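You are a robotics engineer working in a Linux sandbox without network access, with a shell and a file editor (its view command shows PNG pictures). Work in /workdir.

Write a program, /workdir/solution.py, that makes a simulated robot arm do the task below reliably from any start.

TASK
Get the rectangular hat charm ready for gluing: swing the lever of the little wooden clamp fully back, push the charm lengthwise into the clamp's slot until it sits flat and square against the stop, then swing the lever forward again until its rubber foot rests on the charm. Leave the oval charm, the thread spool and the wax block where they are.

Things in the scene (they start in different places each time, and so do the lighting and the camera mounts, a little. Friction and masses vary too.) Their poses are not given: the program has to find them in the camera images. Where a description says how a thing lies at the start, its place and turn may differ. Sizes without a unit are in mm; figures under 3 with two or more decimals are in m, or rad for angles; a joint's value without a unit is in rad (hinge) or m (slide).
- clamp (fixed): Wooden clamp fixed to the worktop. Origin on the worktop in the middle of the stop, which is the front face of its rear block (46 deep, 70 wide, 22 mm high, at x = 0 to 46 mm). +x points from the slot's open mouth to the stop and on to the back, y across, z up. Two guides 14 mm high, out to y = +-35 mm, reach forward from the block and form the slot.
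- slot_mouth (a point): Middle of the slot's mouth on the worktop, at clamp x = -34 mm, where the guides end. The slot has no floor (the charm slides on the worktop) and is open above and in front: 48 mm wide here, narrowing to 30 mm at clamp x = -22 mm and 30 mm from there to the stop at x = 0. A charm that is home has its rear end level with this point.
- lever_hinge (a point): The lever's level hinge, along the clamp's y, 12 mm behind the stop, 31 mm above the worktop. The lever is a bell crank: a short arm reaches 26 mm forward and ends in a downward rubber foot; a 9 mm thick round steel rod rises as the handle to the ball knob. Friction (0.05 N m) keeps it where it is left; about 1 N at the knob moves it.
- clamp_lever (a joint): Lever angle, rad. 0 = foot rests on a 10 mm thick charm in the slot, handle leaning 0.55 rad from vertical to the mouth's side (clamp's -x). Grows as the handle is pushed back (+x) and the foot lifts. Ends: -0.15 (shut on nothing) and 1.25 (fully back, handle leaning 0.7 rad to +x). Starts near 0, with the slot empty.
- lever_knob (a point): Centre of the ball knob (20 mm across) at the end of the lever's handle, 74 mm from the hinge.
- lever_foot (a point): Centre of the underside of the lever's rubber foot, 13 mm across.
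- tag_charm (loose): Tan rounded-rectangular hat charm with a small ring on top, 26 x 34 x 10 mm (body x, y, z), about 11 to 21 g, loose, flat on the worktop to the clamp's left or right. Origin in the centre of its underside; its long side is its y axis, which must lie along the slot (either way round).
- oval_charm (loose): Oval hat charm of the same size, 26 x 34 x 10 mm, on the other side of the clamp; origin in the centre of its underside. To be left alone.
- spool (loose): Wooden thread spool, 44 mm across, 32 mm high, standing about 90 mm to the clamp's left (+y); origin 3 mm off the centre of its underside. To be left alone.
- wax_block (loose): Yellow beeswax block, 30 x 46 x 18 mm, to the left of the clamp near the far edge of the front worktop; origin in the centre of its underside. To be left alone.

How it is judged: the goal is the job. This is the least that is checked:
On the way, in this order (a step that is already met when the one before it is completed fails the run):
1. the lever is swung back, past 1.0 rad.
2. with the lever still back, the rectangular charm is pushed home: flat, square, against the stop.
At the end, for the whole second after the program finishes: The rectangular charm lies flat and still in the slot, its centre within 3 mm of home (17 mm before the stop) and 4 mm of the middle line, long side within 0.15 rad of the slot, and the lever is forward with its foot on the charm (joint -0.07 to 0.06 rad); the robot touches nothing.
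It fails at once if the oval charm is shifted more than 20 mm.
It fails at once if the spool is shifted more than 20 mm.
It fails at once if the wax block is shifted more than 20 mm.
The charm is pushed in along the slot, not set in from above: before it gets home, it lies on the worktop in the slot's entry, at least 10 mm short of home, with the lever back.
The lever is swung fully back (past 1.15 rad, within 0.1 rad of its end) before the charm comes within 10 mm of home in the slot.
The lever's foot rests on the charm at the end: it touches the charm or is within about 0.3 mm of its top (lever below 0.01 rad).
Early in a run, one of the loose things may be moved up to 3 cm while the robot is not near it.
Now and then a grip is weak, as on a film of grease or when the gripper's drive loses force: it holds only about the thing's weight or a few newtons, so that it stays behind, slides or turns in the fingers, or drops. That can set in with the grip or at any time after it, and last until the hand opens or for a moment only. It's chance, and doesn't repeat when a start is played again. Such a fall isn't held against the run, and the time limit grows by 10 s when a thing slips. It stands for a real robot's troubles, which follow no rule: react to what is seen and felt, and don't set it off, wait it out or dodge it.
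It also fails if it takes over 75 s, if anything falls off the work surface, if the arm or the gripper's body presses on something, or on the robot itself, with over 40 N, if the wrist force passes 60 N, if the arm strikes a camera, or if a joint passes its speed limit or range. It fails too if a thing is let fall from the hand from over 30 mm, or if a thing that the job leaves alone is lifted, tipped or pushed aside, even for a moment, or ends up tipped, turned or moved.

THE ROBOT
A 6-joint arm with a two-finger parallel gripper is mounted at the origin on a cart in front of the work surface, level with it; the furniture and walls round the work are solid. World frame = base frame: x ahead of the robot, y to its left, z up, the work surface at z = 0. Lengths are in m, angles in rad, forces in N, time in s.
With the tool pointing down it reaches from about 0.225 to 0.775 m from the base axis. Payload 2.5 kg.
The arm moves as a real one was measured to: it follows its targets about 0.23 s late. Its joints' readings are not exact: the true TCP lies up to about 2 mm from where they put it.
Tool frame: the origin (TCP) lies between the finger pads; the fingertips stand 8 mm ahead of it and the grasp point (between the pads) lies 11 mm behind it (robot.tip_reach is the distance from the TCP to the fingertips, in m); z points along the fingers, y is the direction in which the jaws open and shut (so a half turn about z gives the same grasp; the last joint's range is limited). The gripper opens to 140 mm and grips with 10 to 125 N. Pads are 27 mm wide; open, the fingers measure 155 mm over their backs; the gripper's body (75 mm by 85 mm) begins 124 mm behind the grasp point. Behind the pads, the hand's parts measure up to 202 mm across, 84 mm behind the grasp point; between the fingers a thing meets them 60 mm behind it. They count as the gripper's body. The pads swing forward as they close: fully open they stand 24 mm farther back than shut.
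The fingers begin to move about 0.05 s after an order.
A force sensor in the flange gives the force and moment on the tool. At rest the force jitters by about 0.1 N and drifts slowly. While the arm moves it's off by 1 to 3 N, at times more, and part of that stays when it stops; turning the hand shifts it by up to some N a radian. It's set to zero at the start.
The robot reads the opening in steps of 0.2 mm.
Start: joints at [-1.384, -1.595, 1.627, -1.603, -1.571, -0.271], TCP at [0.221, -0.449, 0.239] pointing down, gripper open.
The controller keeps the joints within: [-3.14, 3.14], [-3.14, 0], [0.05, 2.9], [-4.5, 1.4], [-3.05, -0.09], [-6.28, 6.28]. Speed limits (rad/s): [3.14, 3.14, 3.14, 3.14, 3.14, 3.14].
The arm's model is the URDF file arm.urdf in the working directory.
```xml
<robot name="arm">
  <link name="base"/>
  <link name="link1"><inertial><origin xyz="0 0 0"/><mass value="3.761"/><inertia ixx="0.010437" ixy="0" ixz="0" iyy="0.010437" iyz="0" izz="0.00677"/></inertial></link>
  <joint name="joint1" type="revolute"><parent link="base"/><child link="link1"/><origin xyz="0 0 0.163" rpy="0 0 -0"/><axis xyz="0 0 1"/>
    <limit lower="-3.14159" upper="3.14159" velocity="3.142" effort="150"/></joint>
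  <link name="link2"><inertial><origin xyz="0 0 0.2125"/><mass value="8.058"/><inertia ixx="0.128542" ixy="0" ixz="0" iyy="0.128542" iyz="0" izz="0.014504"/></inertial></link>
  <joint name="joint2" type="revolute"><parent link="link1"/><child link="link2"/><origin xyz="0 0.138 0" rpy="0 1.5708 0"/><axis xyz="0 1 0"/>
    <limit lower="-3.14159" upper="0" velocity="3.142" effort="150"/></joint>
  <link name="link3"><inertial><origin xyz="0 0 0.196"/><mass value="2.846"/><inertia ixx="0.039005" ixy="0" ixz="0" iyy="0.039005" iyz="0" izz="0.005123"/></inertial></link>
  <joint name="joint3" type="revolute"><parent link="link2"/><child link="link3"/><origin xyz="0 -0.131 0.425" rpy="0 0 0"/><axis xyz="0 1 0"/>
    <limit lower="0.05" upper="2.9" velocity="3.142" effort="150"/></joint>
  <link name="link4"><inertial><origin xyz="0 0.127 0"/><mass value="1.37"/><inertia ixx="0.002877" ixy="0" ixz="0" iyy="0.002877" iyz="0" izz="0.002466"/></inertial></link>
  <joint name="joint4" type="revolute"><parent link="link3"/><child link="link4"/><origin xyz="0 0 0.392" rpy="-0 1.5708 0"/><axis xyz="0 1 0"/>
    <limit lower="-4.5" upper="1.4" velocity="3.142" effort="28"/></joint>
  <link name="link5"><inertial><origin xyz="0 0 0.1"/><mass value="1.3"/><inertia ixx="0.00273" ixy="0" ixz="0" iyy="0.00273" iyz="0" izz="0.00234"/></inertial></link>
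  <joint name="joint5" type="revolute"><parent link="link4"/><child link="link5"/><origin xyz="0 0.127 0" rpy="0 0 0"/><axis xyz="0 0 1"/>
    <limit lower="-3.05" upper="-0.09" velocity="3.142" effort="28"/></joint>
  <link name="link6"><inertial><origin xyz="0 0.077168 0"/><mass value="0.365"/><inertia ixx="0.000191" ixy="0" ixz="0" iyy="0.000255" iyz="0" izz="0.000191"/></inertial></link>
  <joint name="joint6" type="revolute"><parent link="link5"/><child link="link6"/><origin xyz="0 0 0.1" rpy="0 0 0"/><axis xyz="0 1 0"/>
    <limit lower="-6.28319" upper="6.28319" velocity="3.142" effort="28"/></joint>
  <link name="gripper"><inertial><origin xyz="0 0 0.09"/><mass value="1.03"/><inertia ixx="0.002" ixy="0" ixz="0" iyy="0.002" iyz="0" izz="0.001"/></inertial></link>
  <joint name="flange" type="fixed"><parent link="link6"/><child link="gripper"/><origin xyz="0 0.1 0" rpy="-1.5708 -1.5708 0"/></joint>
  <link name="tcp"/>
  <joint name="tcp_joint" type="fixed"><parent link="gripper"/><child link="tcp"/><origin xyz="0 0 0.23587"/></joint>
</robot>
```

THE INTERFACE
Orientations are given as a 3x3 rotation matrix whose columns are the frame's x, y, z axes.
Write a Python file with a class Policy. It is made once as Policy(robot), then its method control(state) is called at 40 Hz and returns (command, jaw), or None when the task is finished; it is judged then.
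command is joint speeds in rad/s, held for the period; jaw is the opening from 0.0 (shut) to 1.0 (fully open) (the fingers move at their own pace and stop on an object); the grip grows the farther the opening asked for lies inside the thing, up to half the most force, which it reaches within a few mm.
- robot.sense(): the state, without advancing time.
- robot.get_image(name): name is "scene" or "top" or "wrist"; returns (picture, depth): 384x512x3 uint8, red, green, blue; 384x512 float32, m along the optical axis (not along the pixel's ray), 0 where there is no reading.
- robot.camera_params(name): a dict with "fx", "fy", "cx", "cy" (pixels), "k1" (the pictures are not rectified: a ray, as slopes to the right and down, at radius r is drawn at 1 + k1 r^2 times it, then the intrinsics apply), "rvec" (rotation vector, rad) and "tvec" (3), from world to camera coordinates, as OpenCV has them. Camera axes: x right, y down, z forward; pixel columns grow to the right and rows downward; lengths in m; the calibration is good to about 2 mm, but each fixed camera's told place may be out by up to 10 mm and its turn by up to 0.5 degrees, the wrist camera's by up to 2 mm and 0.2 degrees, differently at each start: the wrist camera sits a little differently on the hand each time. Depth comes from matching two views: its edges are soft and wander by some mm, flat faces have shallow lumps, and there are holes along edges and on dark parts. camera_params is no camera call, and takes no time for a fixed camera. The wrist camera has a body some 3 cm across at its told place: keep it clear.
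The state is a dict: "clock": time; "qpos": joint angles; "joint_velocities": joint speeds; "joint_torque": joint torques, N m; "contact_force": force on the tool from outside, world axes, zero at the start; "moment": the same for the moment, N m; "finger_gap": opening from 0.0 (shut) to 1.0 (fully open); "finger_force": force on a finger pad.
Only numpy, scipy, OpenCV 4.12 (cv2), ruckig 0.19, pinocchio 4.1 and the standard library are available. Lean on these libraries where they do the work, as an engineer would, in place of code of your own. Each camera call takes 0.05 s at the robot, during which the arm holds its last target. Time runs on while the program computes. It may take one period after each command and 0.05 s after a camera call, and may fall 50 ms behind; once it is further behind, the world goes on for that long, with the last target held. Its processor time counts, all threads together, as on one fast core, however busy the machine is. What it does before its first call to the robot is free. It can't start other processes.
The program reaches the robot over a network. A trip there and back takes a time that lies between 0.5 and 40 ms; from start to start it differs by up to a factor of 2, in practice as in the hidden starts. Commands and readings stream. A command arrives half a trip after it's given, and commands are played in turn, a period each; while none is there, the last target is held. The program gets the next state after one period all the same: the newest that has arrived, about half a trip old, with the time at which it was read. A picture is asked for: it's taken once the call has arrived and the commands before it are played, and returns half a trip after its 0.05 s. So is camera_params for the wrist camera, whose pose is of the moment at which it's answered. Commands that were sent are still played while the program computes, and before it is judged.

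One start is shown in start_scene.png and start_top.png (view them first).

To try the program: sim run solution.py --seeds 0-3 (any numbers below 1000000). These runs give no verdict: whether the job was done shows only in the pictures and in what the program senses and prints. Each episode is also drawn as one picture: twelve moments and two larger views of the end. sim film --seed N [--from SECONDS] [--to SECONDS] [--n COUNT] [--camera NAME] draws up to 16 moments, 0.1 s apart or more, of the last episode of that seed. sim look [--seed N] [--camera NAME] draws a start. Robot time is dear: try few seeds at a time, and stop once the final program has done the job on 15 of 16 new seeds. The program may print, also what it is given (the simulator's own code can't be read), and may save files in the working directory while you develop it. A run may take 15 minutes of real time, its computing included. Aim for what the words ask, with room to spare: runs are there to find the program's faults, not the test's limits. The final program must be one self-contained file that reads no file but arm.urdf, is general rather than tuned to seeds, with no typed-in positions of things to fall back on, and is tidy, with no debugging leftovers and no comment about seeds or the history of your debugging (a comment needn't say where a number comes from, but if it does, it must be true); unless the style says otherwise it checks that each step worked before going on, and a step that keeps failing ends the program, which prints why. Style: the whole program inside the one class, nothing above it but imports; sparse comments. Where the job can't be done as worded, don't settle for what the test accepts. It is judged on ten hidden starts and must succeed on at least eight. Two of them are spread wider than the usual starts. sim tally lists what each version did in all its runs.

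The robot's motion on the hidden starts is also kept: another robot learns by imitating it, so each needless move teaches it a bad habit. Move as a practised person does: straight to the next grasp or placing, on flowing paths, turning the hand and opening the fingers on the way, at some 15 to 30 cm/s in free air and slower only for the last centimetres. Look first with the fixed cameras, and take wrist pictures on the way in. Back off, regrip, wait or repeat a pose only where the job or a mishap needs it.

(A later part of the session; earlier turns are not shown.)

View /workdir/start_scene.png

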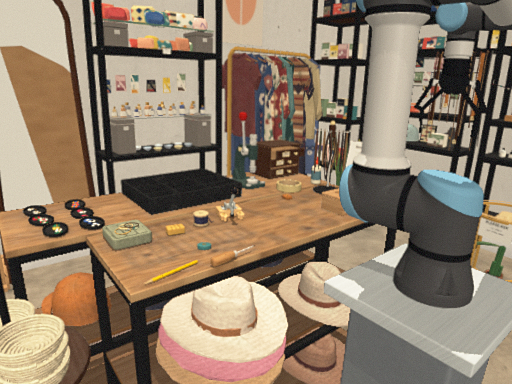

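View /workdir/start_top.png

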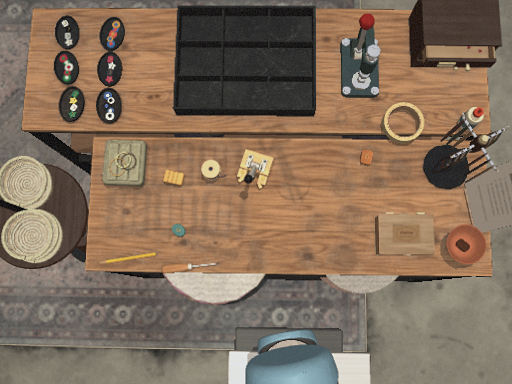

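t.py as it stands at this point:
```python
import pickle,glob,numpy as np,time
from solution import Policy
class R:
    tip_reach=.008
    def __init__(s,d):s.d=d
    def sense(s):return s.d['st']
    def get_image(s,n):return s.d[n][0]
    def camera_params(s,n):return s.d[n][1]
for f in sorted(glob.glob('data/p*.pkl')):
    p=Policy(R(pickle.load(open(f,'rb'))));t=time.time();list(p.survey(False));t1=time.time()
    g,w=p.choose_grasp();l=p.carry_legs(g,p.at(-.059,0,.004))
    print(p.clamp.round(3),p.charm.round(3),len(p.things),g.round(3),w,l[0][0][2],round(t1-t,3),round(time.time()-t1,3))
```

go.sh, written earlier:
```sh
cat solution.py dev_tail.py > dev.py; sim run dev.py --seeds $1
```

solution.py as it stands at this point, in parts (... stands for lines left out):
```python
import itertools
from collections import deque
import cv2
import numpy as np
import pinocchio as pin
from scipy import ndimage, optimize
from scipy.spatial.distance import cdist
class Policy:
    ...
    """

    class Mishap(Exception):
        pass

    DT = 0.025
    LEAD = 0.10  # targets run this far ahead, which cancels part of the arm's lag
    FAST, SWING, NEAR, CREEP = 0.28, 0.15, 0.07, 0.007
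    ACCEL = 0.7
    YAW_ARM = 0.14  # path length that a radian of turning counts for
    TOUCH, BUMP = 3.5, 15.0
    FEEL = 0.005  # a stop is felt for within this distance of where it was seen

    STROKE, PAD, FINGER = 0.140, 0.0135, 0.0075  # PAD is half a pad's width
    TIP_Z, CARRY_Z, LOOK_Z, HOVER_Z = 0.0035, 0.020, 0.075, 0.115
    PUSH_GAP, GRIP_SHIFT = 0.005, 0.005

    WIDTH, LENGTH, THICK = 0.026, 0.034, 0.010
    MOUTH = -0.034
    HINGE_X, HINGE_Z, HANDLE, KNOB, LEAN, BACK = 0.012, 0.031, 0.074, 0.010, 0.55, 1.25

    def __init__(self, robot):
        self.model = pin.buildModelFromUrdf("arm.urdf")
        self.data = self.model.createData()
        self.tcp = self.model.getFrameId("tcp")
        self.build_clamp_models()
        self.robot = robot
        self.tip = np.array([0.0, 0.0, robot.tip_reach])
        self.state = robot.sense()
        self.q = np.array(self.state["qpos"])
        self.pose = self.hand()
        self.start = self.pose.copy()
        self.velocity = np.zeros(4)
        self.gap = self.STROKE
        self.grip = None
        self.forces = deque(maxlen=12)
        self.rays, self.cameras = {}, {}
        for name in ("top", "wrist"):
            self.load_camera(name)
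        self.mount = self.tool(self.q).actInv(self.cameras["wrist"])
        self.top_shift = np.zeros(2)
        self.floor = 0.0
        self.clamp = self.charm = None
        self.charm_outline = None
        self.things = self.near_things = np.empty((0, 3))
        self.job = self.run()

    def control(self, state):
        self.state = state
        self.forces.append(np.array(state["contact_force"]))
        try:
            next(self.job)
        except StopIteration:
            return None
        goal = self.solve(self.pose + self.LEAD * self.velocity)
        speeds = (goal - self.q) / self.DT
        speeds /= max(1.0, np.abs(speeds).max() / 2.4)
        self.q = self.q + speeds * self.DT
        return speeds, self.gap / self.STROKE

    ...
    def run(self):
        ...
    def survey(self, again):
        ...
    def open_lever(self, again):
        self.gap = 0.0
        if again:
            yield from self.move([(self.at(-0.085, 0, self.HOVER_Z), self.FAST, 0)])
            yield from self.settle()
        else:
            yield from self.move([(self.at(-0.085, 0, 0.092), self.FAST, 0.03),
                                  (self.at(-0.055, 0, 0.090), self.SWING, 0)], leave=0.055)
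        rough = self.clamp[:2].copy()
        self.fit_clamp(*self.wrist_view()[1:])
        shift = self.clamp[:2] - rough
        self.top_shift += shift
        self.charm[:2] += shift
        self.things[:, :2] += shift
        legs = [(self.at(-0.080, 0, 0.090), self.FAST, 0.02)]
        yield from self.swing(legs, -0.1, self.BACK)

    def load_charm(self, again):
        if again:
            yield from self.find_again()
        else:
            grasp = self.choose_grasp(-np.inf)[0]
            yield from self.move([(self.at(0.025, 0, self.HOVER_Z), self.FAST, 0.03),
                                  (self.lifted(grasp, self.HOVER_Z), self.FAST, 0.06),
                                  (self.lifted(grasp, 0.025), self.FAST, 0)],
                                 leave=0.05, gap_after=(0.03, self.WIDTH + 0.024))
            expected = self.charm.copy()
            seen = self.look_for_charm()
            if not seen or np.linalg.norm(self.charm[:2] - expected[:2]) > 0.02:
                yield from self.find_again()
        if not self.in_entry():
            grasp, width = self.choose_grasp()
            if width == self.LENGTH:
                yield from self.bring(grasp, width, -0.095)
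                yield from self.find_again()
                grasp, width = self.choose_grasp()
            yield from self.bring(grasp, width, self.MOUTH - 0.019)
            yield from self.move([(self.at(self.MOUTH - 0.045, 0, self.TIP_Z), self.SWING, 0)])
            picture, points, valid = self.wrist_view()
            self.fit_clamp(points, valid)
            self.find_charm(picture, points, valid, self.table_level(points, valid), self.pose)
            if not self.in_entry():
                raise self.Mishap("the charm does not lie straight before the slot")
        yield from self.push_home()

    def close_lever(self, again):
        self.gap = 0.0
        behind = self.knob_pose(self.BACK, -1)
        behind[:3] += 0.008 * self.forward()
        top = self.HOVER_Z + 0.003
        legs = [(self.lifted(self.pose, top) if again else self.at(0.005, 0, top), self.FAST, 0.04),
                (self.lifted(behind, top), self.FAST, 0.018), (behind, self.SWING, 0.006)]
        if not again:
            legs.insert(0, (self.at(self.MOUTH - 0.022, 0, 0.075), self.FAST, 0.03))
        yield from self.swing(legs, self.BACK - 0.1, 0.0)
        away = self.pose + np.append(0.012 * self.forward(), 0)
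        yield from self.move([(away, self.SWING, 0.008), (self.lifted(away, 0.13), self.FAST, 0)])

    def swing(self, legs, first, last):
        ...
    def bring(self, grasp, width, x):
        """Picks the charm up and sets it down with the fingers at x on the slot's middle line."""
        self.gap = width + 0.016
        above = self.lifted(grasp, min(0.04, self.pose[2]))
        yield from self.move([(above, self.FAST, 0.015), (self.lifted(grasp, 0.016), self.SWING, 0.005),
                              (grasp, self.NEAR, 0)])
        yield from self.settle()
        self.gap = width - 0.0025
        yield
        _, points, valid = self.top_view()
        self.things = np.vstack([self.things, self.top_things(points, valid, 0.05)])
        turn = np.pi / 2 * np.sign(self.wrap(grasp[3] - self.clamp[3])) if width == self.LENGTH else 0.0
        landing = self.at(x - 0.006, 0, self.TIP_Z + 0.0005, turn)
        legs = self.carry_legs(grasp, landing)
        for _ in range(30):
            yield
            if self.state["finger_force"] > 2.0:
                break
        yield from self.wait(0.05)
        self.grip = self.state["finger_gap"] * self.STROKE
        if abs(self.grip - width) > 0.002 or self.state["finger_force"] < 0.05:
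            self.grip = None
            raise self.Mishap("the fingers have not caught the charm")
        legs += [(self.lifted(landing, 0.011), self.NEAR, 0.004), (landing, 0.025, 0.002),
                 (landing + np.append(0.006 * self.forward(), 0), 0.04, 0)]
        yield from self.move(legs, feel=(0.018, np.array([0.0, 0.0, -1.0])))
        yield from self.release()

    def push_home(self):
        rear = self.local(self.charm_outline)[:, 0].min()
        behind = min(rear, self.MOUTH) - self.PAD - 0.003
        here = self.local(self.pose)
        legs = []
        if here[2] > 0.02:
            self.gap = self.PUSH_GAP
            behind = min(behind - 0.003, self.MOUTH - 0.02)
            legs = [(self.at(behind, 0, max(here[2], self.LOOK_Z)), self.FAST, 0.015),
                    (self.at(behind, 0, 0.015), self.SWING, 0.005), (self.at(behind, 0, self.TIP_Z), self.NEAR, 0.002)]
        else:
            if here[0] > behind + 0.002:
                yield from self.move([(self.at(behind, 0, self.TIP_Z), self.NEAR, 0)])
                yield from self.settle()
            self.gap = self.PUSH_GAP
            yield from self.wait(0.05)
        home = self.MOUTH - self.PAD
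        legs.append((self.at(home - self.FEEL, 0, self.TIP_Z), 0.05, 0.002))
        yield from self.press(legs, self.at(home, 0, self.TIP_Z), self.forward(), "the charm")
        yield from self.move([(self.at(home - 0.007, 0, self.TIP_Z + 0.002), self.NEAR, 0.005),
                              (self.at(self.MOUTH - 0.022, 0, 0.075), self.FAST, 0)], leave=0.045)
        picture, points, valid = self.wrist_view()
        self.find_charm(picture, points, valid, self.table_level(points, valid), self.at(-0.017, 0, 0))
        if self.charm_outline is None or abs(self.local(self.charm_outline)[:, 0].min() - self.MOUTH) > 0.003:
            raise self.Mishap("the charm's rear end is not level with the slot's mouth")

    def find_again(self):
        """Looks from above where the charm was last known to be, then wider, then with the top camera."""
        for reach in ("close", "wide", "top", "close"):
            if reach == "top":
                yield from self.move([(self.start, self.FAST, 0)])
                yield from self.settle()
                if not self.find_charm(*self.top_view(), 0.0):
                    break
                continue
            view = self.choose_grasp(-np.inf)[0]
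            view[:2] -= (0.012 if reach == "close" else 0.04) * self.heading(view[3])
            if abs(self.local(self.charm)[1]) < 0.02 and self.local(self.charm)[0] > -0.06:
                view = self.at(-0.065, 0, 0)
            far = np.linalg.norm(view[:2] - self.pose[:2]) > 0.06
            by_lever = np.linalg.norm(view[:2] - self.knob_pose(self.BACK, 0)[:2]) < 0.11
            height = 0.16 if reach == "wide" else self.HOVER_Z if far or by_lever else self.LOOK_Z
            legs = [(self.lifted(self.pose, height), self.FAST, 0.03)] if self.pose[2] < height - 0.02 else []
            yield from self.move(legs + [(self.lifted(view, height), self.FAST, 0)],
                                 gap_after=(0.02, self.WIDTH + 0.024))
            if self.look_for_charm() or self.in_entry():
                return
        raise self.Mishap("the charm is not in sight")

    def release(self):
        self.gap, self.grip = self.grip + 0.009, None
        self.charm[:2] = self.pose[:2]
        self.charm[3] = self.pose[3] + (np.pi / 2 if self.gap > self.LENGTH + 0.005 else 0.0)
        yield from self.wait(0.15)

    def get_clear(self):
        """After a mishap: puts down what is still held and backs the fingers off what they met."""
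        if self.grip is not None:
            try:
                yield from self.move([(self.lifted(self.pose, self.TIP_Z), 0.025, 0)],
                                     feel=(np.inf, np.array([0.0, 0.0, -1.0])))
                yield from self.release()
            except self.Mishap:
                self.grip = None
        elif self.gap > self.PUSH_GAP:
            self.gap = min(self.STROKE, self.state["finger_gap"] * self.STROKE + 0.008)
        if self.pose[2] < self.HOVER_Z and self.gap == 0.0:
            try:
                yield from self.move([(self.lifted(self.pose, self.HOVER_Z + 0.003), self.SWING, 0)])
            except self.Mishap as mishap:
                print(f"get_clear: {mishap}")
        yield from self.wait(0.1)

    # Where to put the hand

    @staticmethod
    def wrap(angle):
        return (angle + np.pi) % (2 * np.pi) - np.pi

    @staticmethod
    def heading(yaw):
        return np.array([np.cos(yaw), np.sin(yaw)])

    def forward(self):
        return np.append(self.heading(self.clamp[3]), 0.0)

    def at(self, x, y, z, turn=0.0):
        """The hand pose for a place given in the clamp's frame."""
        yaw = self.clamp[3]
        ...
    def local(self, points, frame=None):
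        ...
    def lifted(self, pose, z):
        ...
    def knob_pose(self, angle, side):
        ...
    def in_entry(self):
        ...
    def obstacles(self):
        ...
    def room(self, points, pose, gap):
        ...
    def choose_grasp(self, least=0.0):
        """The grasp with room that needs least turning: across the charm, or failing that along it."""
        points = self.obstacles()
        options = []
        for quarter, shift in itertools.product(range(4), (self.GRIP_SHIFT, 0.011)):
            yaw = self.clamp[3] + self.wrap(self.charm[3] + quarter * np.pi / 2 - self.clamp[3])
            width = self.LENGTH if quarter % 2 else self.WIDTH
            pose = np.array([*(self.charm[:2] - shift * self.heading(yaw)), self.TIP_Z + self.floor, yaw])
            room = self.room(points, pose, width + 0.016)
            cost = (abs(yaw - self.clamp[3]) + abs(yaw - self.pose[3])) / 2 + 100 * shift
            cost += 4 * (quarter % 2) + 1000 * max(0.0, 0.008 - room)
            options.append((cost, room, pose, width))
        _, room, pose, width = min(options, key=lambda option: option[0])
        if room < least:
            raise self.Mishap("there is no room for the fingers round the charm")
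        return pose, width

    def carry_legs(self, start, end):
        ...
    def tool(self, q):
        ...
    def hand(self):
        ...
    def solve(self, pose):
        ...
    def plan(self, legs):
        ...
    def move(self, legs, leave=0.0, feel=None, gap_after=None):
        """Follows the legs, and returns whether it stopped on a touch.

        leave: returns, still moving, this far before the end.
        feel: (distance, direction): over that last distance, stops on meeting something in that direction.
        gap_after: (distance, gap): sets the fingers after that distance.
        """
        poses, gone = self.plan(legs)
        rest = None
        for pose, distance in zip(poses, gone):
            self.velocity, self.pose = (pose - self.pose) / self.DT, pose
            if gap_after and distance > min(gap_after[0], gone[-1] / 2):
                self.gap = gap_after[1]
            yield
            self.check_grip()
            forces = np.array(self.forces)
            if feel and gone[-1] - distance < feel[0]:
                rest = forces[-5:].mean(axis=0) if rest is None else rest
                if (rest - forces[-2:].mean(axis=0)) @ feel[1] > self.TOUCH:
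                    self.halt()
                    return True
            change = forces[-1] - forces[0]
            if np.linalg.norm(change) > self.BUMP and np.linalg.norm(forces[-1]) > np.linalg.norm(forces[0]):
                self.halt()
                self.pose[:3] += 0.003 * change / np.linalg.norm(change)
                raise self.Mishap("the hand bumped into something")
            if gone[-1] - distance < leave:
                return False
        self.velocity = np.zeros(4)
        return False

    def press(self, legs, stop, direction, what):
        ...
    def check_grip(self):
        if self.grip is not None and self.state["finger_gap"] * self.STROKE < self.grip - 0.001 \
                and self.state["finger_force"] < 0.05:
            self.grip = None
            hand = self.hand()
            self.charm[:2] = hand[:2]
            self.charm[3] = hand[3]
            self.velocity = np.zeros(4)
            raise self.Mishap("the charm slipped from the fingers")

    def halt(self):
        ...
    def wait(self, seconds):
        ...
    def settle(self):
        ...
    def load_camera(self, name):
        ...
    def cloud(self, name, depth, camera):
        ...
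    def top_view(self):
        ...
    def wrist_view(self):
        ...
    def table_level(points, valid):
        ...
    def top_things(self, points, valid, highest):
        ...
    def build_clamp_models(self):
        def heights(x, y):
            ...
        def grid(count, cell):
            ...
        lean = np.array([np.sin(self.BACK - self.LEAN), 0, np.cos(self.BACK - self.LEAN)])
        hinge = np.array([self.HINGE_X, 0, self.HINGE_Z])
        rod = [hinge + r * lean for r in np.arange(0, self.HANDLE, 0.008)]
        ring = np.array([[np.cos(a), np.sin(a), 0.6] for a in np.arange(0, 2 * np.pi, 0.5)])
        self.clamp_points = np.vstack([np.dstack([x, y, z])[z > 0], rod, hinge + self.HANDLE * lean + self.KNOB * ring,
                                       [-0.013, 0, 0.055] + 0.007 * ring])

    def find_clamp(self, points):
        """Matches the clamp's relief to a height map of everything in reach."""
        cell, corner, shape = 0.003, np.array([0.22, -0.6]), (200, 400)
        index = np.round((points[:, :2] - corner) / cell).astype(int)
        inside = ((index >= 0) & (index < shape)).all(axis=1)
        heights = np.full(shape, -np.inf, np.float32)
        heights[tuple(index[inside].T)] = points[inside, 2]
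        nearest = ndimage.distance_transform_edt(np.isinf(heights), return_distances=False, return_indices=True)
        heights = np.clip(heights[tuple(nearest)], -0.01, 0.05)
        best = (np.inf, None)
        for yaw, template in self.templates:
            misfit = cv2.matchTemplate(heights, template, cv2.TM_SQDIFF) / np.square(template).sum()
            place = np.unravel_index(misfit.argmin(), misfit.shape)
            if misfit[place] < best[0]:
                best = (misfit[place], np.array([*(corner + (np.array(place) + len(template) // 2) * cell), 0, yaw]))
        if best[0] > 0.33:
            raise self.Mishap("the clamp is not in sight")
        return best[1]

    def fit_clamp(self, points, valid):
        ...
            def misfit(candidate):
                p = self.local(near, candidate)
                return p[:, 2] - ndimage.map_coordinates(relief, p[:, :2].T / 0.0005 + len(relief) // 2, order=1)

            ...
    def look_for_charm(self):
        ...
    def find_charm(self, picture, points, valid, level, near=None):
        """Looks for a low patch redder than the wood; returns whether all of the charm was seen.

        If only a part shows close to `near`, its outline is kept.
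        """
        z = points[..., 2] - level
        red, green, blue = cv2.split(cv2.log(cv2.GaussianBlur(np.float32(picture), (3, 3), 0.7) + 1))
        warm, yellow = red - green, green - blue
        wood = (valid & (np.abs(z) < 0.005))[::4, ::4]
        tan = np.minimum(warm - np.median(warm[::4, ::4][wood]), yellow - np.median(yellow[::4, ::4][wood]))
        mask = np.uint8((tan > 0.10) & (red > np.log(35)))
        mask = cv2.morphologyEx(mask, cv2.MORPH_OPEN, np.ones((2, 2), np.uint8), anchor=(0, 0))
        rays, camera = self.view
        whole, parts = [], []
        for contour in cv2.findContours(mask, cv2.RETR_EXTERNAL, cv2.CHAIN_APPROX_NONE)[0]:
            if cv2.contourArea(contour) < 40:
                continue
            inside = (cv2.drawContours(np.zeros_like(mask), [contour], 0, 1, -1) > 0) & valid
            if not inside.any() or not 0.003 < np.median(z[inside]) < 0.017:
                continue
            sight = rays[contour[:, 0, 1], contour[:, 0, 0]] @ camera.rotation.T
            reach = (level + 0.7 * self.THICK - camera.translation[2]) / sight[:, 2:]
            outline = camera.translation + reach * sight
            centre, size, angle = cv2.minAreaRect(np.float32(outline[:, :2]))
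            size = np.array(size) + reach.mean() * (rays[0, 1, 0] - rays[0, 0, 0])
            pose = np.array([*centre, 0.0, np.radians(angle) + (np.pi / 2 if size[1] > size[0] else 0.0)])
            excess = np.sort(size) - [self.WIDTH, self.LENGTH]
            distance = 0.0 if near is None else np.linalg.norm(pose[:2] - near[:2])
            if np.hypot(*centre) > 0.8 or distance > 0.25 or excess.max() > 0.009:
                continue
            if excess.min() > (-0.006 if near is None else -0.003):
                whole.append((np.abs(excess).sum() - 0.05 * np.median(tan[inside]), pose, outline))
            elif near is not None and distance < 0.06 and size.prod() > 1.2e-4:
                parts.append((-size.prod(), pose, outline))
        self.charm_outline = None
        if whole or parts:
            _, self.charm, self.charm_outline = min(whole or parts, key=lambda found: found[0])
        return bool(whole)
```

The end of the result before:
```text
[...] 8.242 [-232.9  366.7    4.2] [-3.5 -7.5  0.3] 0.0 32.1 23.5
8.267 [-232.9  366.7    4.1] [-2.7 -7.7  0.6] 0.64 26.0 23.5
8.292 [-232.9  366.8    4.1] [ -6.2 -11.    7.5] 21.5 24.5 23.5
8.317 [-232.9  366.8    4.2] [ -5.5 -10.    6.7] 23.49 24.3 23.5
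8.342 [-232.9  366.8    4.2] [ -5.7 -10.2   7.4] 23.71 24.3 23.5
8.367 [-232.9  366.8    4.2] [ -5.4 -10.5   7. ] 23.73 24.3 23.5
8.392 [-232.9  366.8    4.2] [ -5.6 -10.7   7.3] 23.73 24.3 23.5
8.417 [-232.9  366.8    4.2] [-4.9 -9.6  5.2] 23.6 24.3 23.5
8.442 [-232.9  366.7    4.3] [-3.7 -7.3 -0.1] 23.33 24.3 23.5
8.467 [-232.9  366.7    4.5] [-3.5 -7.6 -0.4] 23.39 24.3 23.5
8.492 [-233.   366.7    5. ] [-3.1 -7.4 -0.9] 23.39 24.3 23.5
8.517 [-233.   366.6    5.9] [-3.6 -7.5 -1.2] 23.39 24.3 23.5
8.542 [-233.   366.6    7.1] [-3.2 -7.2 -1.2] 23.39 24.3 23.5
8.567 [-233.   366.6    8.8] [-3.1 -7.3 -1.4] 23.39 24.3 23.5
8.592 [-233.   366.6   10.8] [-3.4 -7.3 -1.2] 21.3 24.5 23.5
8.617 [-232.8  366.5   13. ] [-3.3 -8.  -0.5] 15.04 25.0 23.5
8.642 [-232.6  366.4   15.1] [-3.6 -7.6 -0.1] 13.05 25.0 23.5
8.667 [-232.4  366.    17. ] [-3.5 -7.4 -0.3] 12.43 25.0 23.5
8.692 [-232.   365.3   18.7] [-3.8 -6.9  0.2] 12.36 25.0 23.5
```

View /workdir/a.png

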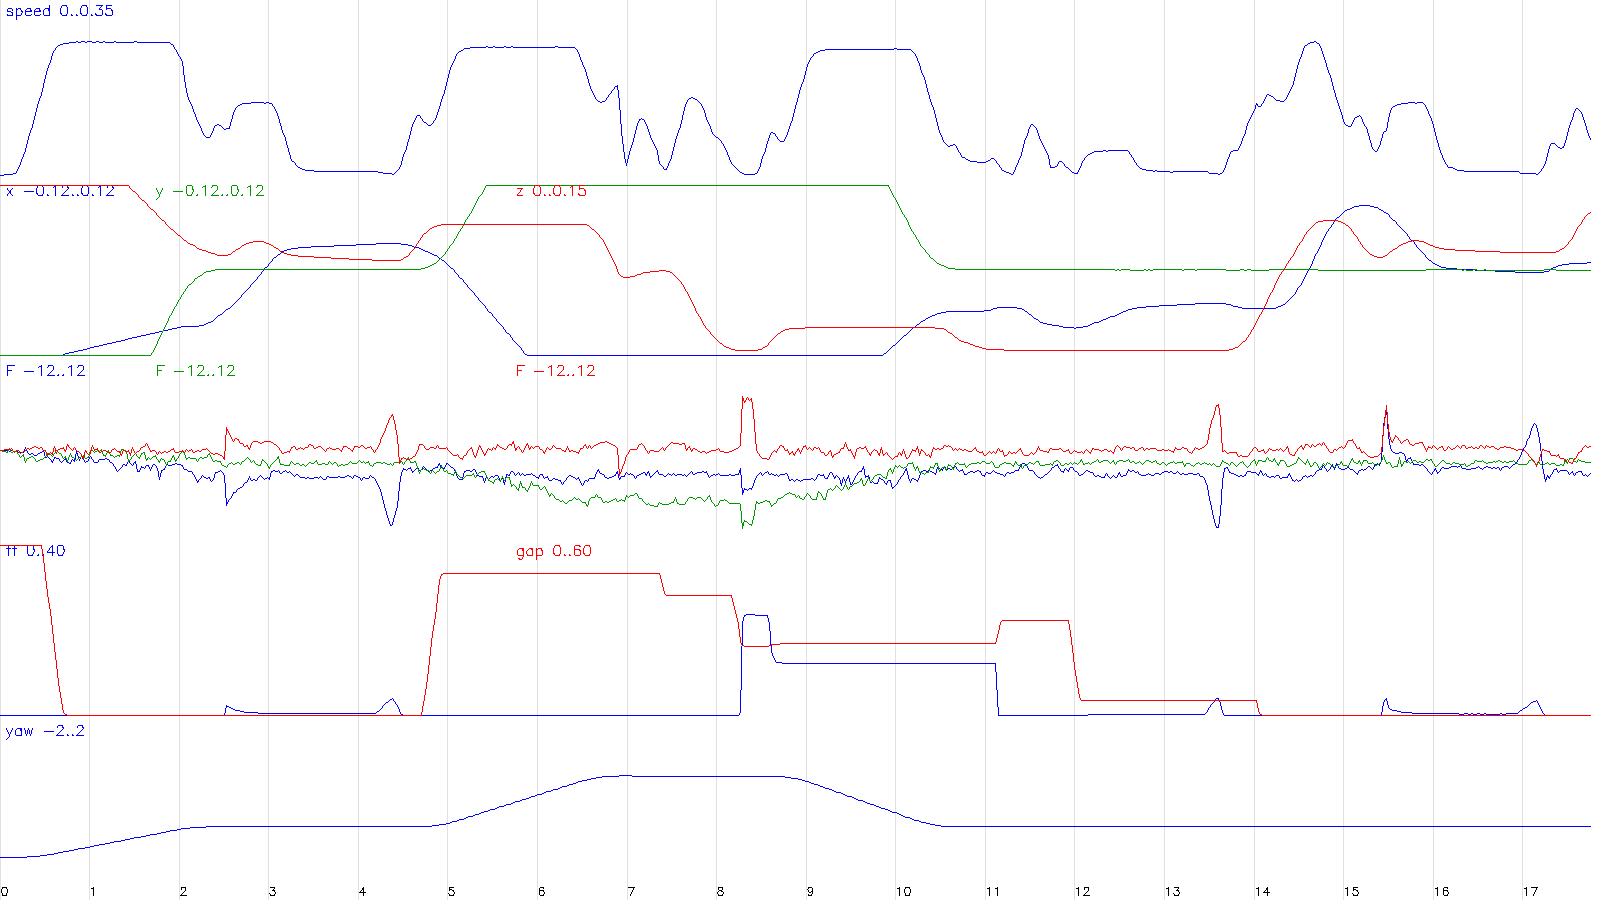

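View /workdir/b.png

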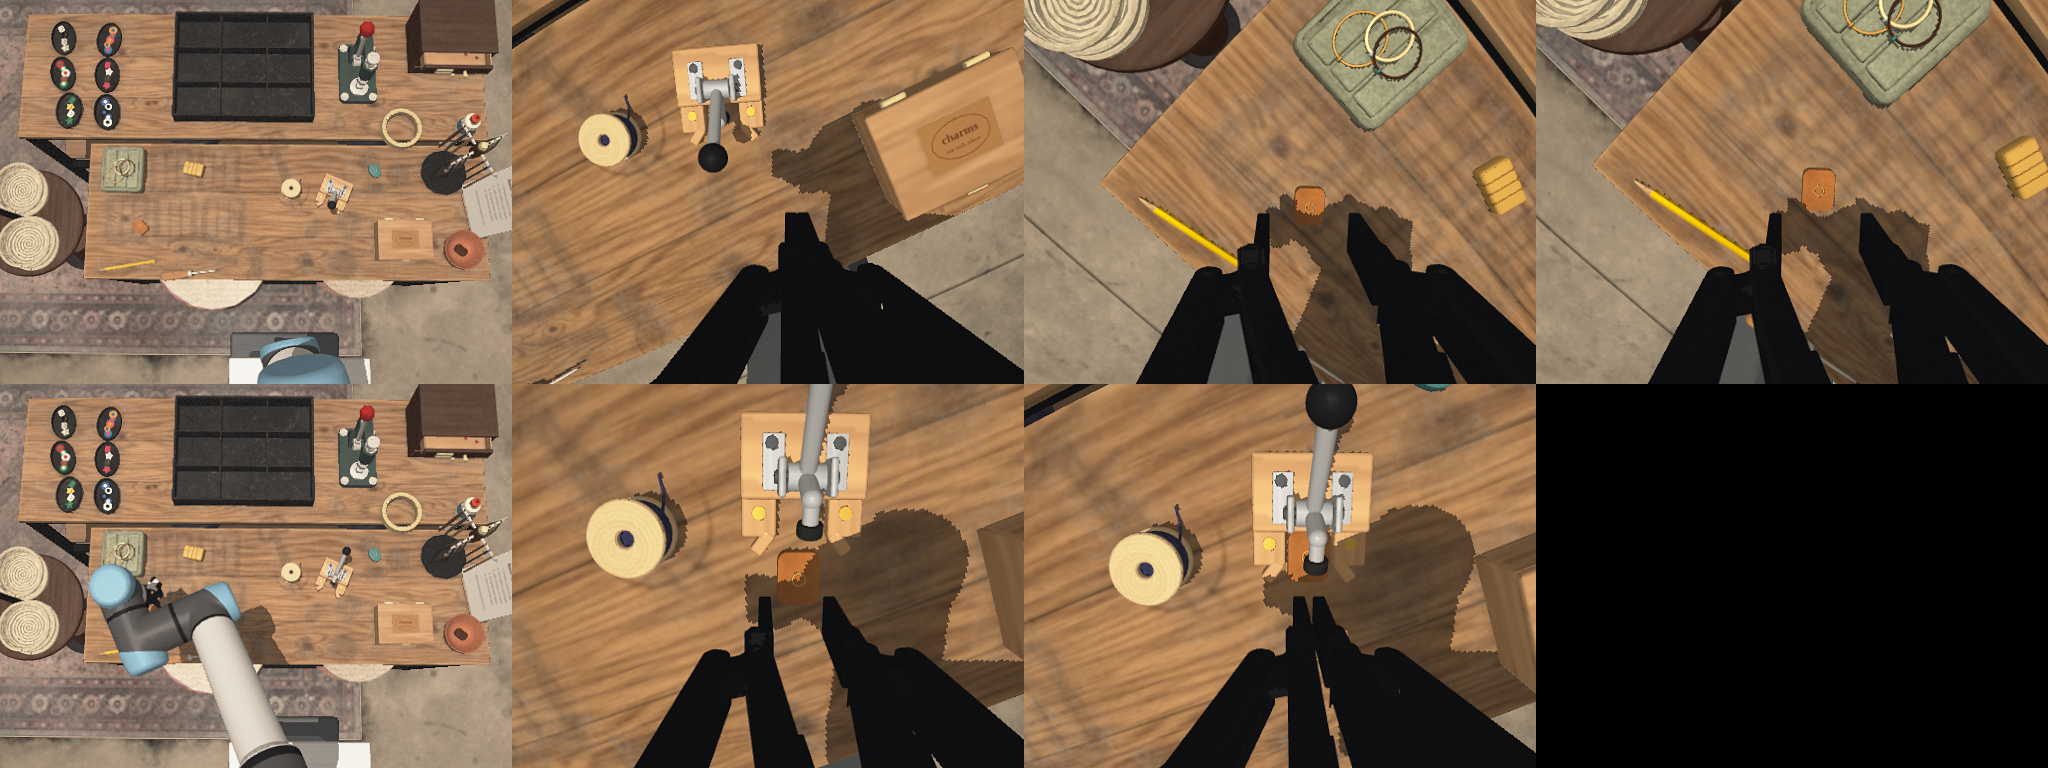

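```bash
cd /workdir; python3 pl.py data/r_1799217584.838.pkl 8.3 8.9 | awk 'NR%2'; echo; python3 pl.py data/r_1799217584.838.pkl 16.6 17.5; cat > col.py <<'E'
import cv2,numpy as np
for i in range(1,25):
    p=cv2.imread(f'pics/look_{i}.png')[150:265,110:385,::-1]
    r,g,b=cv2.split(cv2.log(cv2.GaussianBlur(np.float32(p),(3,3),.7)+1));w,y=r-g,g-b
    tan=np.minimum(w-np.median(w),y-np.median(y))
    m=cv2.morphologyEx(np.uint8(tan>.1),cv2.MORPH_OPEN,np.ones((2,2),'u1'))
    n,l,st,_=cv2.connectedComponentsWithStats(m)
    print(i,[(int(st[k,4]),round(float(np.median(tan[l==k])),2)) for k in range(1,n) if st[k,4]>15])
E
python3 col.py
```

```text
8.342 [  23.7 -389.3    4.1] [2.7 3.  0.4] 0.18 30.1 23.5
8.392 [  23.8 -389.3    4.1] [0.4 5.9 6.5] 22.99 24.5 23.5
8.442 [  23.8 -389.3    4.1] [-0.1  6.6  5.6] 23.84 24.3 23.5
8.492 [  23.8 -389.3    4.2] [0.9 5.9 4. ] 23.74 24.3 23.5
8.542 [  23.7 -389.2    4.4] [ 2.   4.9 -0.8] 23.58 24.3 23.5
8.592 [  23.6 -389.2    5.8] [ 2.2  4.9 -1.1] 23.58 24.3 23.5
8.642 [  23.6 -389.1    8.7] [ 1.8  4.8 -1. ] 23.58 24.3 23.5
8.692 [  23.6 -389.    12.9] [ 2.   4.2 -0.6] 23.58 24.3 23.5
8.742 [  23.6 -388.4   16.9] [ 2.4  3.8 -0. ] 23.58 24.3 23.5
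8.792 [  23.2 -386.6   20. ] [2.6 4.1 0.2] 23.58 24.3 23.5
8.842 [  22.6 -383.4   22. ] [2.4 3.2 0.8] 23.58 24.3 23.5
8.892 [  21.6 -378.8   23. ] [ 2.1  3.1 -0.2] 23.58 24.3 23.5

16.617 [-1.5 -0.  90.8] [3.3 4.2 0.8] 0.23 0.0 0.0
16.642 [-1.6 -0.  90.7] [3.4 3.8 0.6] 0.23 0.0 0.0
16.667 [-1.8 -0.  90.6] [2.9 3.9 0.4] 0.23 0.0 0.0
16.692 [-1.9 -0.  90.5] [3.  3.7 0.9] 0.22 0.0 0.0
16.717 [-2.1 -0.  90.5] [3.  4.2 0.7] 0.22 0.0 0.0
16.742 [-2.3 -0.  90.4] [3.3 4.  0.8] 0.23 0.0 0.0
16.767 [-2.4 -0.  90.3] [2.8 3.7 0.5] 0.24 0.0 0.0
16.792 [-2.6 -0.  90.3] [2.9 4.  0.5] 0.25 0.0 0.0
16.817 [-2.8 -0.  90.2] [2.6 4.  0.6] 0.27 0.0 0.0
16.842 [-2.9 -0.  90.2] [3.1 3.8 0. ] 0.29 0.0 0.0
16.867 [-3.1 -0.  90.1] [3.4 3.7 0.1] 0.33 0.0 0.0
16.892 [-3.3 -0.  90.1] [4.  3.9 0. ] 0.6 0.0 0.0
16.917 [-3.4 -0.  90. ] [4.5 3.8 0.2] 0.98 0.0 0.0
16.942 [-3.5 -0.  90. ] [5.1 3.9 0.2] 1.31 0.0 0.0
16.967 [-3.5 -0.  90. ] [ 5.9  3.7 -0.3] 1.67 0.0 0.0
16.992 [-3.6 -0.  90.1] [ 6.6  3.8 -0.9] 2.06 0.0 0.0
17.017 [-3.7 -0.  90. ] [ 7.5  3.9 -1.2] 2.47 0.0 0.0
17.042 [-3.8 -0.  90.1] [ 7.9  3.6 -1.8] 2.89 0.0 0.0
17.067 [-3.9 -0.  90.1] [ 8.8  3.8 -2.5] 3.33 0.0 0.0
17.092 [-3.9 -0.  90.1] [ 8.9  3.7 -2.7] 3.46 0.0 0.0
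17.117 [-3.8  0.  90.1] [ 7.8  3.8 -2.3] 2.76 0.0 0.0
17.142 [-3.6  0.  90.1] [ 5.7  3.9 -1.3] 1.84 0.0 0.0
17.167 [-3.3  0.  90.1] [2.7 3.8 0.1] 0.49 0.0 0.0
17.192 [-2.7  0.  90. ] [ 1.8  4.5 -0.6] 0.0 0.0 0.0
17.217 [-1.7  0.  89.9] [ 1.5  4.  -0.2] 0.0 0.0 0.0
17.242 [-0.3  0.  90. ] [ 2.   3.8 -0.6] 0.0 0.0 0.0
17.267 [ 1.4 -0.  90.1] [ 2.2  3.5 -0.6] 0.0 0.0 0.0
17.292 [ 3.  -0.  90.4] [ 2.6  3.4 -0.6] 0.0 0.0 0.0
17.317 [ 4.4 -0.  90.8] [ 2.9  3.7 -0.9] 0.0 0.0 0.0
17.342 [ 5.6 -0.  91.4] [ 2.6  3.5 -1.8] 0.0 0.0 0.0
17.367 [ 6.6 -0.1 92.5] [ 3.1  3.4 -1.4] 0.0 0.0 0.0
17.392 [ 7.3 -0.  93.7] [ 2.8  3.3 -1.5] 0.0 0.0 0.0
17.417 [ 7.8 -0.  95.3] [ 2.5  4.  -1.3] 0.0 0.0 0.0
17.442 [ 8.2 -0.  97.4] [ 2.5  3.9 -1. ] 0.0 0.0 0.0
17.467 [ 8.5 -0.  99.9] [ 2.9  3.8 -1.1] 0.0 0.0 0.0
17.492 [  8.7  -0.  102.8] [ 2.8  3.5 -1.1] 0.0 0.0 0.0
1 [(141, 0.16)]
2 [(153, 0.18)]
3 [(139, 0.18)]
4 [(147, 0.17)]
5 [(152, 0.17)]
6 [(128, 0.16)]
7 [(140, 0.17)]
8 [(141, 0.15)]
9 [(143, 0.18)]
10 [(145, 0.18)]
11 [(153, 0.18)]
12 [(135, 0.16)]
13 [(140, 0.16)]
14 [(139, 0.16)]
15 [(139, 0.18)]
16 [(139, 0.16)]
17 [(146, 0.18)]
18 [(142, 0.18)]
19 [(138, 0.18)]
20 [(137, 0.17)]
21 [(141, 0.17)]
22 [(55, 0.18)]
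23 [(146, 0.19)]
24 [(153, 0.18)]
```

```bash
cd /workdir; cat > ed.py <<'E'
s=open('solution.py').read()
def R(a,b):
    global s
    assert s.count(a)==1,(s.count(a),a)
    s=s.replace(a,b)
R("0.28, 0.15, 0.07, 0.007","0.28, 0.15, 0.07, 0.011")
R("    PUSH_GAP, GRIP_SHIFT = 0.005, 0.005\n","    PUSH_GAP, LOOK_GAP, SPARE_GAP = 0.005, 0.070, 0.016\n")
R("""        self.grip = None
        self.forces = deque(maxlen=12)
        self.rays, self.cameras = {}, {}
""","""        self.held = None  # the charm's size between the fingers
        self.forces, self.pad_forces = deque(maxlen=12), deque(maxlen=3)
        self.rays, self.cameras, self.view = {}, {}, None
""")
R("""state["contact_force"]))
        try""","""state["contact_force"]))
        self.pad_forces.append(state["finger_force"])
        try""")
R("""[(self.at(-0.085, 0, 0.092), self.FAST, 0.03),
                                  (self.at(-0.055, 0, 0.090), self.SWING, 0)], leave=0.055)""","""[(self.at(-0.085, 0, 0.084), self.FAST, 0.03),
                                  (self.at(-0.055, 0, 0.084), self.SWING, 0)], leave=0.065)""")
R("""        legs = [(self.at(-0.080, 0, 0.090), self.FAST, 0.02)]
        yield from self.swing(legs, -0.1, self.BACK)""","""        yield from self.swing([(self.at(-0.080, 0, 0.081), self.FAST, 0.02)], -0.1, self.BACK)""")
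R("""leave=0.05, gap_after=(0.03, self.WIDTH + 0.024))
            expected = self.charm.copy()
            seen = self.look_for_charm()
            if not seen or np.linalg.norm(self.charm[:2] - expected[:2]) > 0.02:
""","""leave=0.06, gap_after=(0.03, self.LOOK_GAP))
            if not self.look_for_charm():
""")
R("""                yield from self.bring(grasp, width, -0.095)
                yield from self.find_again()
                grasp, width = self.choose_grasp()
            yield from self.bring(grasp, width, self.MOUTH - 0.019)
            yield from self.move([(self.at(self.MOUTH - 0.045, 0, self.TIP_Z), self.SWING, 0)])
""","""                yield from self.bring(grasp, width, self.MOUTH - 0.055)
                yield from self.find_again()
                grasp, width = self.choose_grasp()
                if width == self.LENGTH:
                    raise self.Mishap("there is no room to take the charm by its sides")
            yield from self.bring(grasp, width, self.MOUTH - 0.017)
            yield from self.move([(self.at(self.MOUTH - 0.047, 0, self.TIP_Z), self.SWING, 0)])
""")
R("behind[:3] += 0.008 * self.forward()","behind[:3] += 0.008 * self.forward() - [0, 0, 0.004]")
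R("self.gap = width + 0.016","self.gap = width + self.SPARE_GAP")
R("pose, width + 0.016)","pose, width + self.SPARE_GAP)")
R("""self.clamp[3])) if width == self.LENGTH else 0.0
        landing = self.at(x - 0.006,""","""self.clamp[3])) if width == self.LENGTH else 0.0
        landing = self.at(x - 0.008,""")
R("np.append(0.006 * self.forward(), 0)","np.append(0.008 * self.forward(), 0)")
R("""        self.gap = width - 0.0025
        yield
""","""        self.gap = width - 0.003
        yield
""")
R("""        self.grip = self.state["finger_gap"] * self.STROKE
        if abs(self.grip - width) > 0.002 or self.state["finger_force"] < 0.05:
            self.grip = None
            raise self.Mishap("the fingers have not caught the charm")
""","""        if self.state["finger_force"] < 0.02 or self.state["finger_gap"] * self.STROKE > width + 0.003:
            raise self.Mishap("the fingers have not caught the charm")
        self.held = width
""")
R("if here[0] > behind + 0.002:","if here[0] + self.PAD > rear - 0.0005:")
R("gap_after=(0.02, self.WIDTH + 0.024))","gap_after=(0.03, self.LOOK_GAP))")
R("""        self.gap, self.grip = self.grip + 0.009, None
        self.charm[:2] = self.pose[:2]
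        self.charm[3] = self.pose[3] + (np.pi / 2 if self.gap > self.LENGTH + 0.005 else 0.0)
        yield from self.wait(0.15)
""","""        self.gap = self.held + 0.008
        self.let_go()
        yield from self.wait(0.1)

    def let_go(self):
        self.charm = self.hand() + [0, 0, 0, np.pi / 2 if self.held == self.LENGTH else 0.0]
        self.held = None
""")
a=s.index("        if self.grip is not None:\n            try");b=s.index("    # Where to put")
s=s[:a]+'''        try:
            if self.held:
                yield from self.move([(self.lifted(self.pose, self.TIP_Z), 0.025, 0)], feel=(np.inf, self.DOWN))
                yield from self.release()
            elif self.gap > self.PUSH_GAP:
                self.gap = max(self.gap, self.state["finger_gap"] * self.STROKE + 0.008)
            elif self.gap == 0.0:
                yield from self.move([(self.lifted(self.pose, self.HOVER_Z + 0.003), self.SWING, 0)])
        except self.Mishap as mishap:
            print(f"get_clear: {mishap}")
        yield from self.wait(0.1)

'''+s[b:]
R("feel=(0.018, np.array([0.0, 0.0, -1.0])))","feel=(0.020, self.DOWN))")
R("    ACCEL = 0.7\n","    ACCEL = 0.7\n    DOWN = np.array([0.0, 0.0, -1.0])\n")
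R("(self.GRIP_SHIFT, 0.011)","(0.005, 0.011)")
a=s.index("        if self.grip is not None and");b=s.index("            self.velocity = np.zeros(4)\n            raise self.Mishap(\"the charm slipped")
s=s[:a]+'''        if self.held and max(self.pad_forces) < 0.02:
            self.let_go()
'''+s[b:]
R("""        mask = np.uint8((tan > 0.10) & (red > np.log(35)))
        mask = cv2.morphologyEx(mask, cv2.MORPH_OPEN, np.ones((2, 2), np.uint8), anchor=(0, 0))
""","""        mask = (tan > 0.085) & (red > np.log(25))
        mask[mask] = self.relief_at(self.reliefs[-1], self.local(points[mask], self.clamp)) < 0.005
        mask = cv2.morphologyEx(np.uint8(mask), cv2.MORPH_OPEN, np.ones((3, 3), np.uint8))
""")
R("ndimage.map_coordinates(relief, p[:, :2].T / 0.0005 + len(relief) // 2, order=1)","self.relief_at(relief, p)")
R("    def find_clamp(self","""    @staticmethod
    def relief_at(relief, points):
        return ndimage.map_coordinates(relief, points[:, :2].T / 0.0005 + len(relief) // 2, order=1)

    def find_clamp(self""")
open('solution.py','w').write(s)
E
python3 ed.py; grep -n "self.grip" solution.py; python3 t.py; sh go.sh 2-5
```

```text
[ 0.559 -0.009  0.    -0.393] [0.556 0.276 0.    2.175] 4581 [ 0.554  0.28   0.004 -0.967] 0.026 0.03454156091809273 0.188 0.019
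[0.448 0.201 0.    0.393] [ 0.583 -0.146  0.     0.577] 4948 [ 0.579 -0.149  0.004  0.577] 0.026 0.0235 0.179 0.013
[ 0.559 -0.027  0.     0.262] [0.442 0.343 0.    2.167] 4854 [ 0.439  0.347  0.004 -0.975] 0.026 0.0235 0.18 0.016
[ 0.526 -0.081  0.    -0.393] [0.453 0.37  0.    0.802] 4749 [0.45  0.366 0.004 0.802] 0.026 0.0235 0.18 0.012
[ 0.487  0.03   0.    -0.131] [0.542 0.233 0.    0.37 ] 4685 [0.538 0.231 0.004 0.37 ] 0.026 0.0235 0.169 0.022
[ 0.526 -0.03   0.    -0.262] [ 0.545 -0.14   0.     1.536] 4982 [ 0.545 -0.135  0.004 -1.605] 0.026 0.0235 0.184 0.014
seed 2: ran (16.54 s)
  peaks (forces smoothed over 0.04 s; joint_speed as a share of its limit): {'wrist_N': 12.74, 'joint_speed': 0.36}
  printed:
    0.00 top clamp [ 0.559  -0.009   0.     -0.3927]
    0.00 charm True [0.5564 0.2762 0.     2.1751] x -0.1290 y 0.2449 0.2805 fl 0.0000
    2.18 fit [ 0.5518 -0.0101  0.     -0.3407] floor -0.001 cpu 0.0518
    4.16 press the lever past mm 0.4504
    5.91 charm True [0.5664 0.2868 0.     2.1356] x -0.1046 y 0.2662 0.3031 fl -0.0009
    6.71 carry z 0.0336 room 0.036
    9.94 fit [ 0.5508 -0.0105  0.     -0.3379] floor -0.0005 cpu 0.0639
    9.94 charm True [0.507  0.0053 0.     2.8016] x -0.0642 y -0.0130 0.0137 fl -0.0005
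    11.37 press the charm past mm 0.9555
    11.74 charm True [ 0.5326 -0.0046  0.      2.8028] x -0.0353 y -0.0139 0.0129 fl -0.0005
    14.59 press the lever past mm 0.0499
    The charm is home and clamped.
    data/r_1799217826.085.pkl
seed 3: ran (16.85 s)
  peaks (forces smoothed over 0.04 s; joint_speed as a share of its limit): {'wrist_N': 10.08, 'joint_speed': 0.41}
  printed:
    0.00 top clamp [ 0.562  -0.024   0.      0.1309]
    0.00 charm True [0.4437 0.3443 0.     2.3571] x -0.0840 y 0.3632 0.3970 fl 0.0000
    2.08 fit [ 0.5562 -0.0239  0.      0.0513] floor 0.0001 cpu 0.0477
    3.91 press the lever past mm -1.0839
    6.01 charm True [0.465 0.336 0.    2.198] x -0.0907 y 0.3453 0.3830 fl -0.0004
    6.89 carry z 0.0231 room 0.0401
    10.29 fit [ 0.5553 -0.0245  0.      0.0534] floor 0.0004 cpu 0.0729
    10.29 charm True [ 0.5095 -0.0263  0.      0.052 ] x -0.0636 y -0.0126 0.0140 fl 0.0004
    11.57 press the charm past mm -0.6351
    11.94 charm True [ 0.5364 -0.0254  0.      0.062 ] x -0.0352 y -0.0128 0.0131 fl 0.0004
    14.90 press the lever past mm 1.4474
    The charm is home and clamped.
    data/r_1799217821.621.pkl
seed 4: ran (15.55 s)
  peaks (forces smoothed over 0.04 s; joint_speed as a share of its limit): {'wrist_N': 9.9, 'joint_speed': 0.48}
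  printed:
    0.00 top clamp [ 0.526  -0.03    0.     -0.2618]
    0.00 charm True [ 0.5465 -0.1394  0.      1.5363] x 0.0337 y -0.1179 -0.0824 fl 0.0000
    2.06 fit [ 0.5308 -0.0308  0.     -0.3494] floor -0.0011 cpu 0.0624
    3.88 press the lever past mm -1.4268
    5.23 charm True [ 0.5721 -0.1506  0.      1.5868] x 0.0640 y -0.1173 -0.0792 fl -0.0012
    6.07 carry z 0.0275 room 0.036
    8.99 fit [ 0.5295 -0.0308  0.     -0.3448] floor -0.0008 cpu 0.0518
    8.99 charm True [ 0.4862 -0.0145  0.      2.7908] x -0.0636 y -0.0127 0.0140 fl -0.0008
    10.28 press the charm past mm -0.5728
    10.65 charm True [ 0.512  -0.0244  0.      2.8052] x -0.0345 y -0.0128 0.0130 fl -0.0008
    13.60 press the lever past mm 1.4226
    The charm is home and clamped.
    data/r_1799217821.443.pkl
seed 5: ran (15.55 s)
  peaks (forces smoothed over 0.04 s; joint_speed as a share of its limit): {'wrist_N': 10.09, 'joint_speed': 0.25}
  printed:
    0.00 top clamp [ 0.487   0.03    0.     -0.1309]
    0.00 charm True [0.5435 0.2341 0.     0.3904] x 0.0130 y 0.1945 0.2258 fl 0.0000
    2.16 fit [ 0.4868  0.0255  0.     -0.1858] floor -0.0006 cpu 0.0595
    3.86 press the lever past mm -2.3701
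    5.28 charm True [0.5159 0.2455 0.     0.3665] x -0.0312 y 0.2033 0.2389 fl -0.0006
    6.14 carry z 0.0229 room 0.0479
    8.99 fit [ 0.486   0.025   0.     -0.1838] floor -0.0003 cpu 0.0439
    8.99 charm True [0.4398 0.0337 0.     2.9565] x -0.0646 y -0.0132 0.0134 fl -0.0003
    10.15 press the charm past mm -2.0991
    10.50 charm True [0.4672 0.0278 0.     2.9569] x -0.0348 y -0.0140 0.0124 fl -0.0003
    13.60 press the lever past mm 2.9852
    The charm is home and clamped.
    data/r_1799217821.056.pkl
seed 2 drawn, picture: /workdir/pics/film_13_2.png
seed 3 drawn, picture: /workdir/pics/film_13_3.png
seed 4 drawn, picture: /workdir/pics/film_13_4.png
seed 5 drawn, picture: /workdir/pics/film_13_5.png
4 run
```

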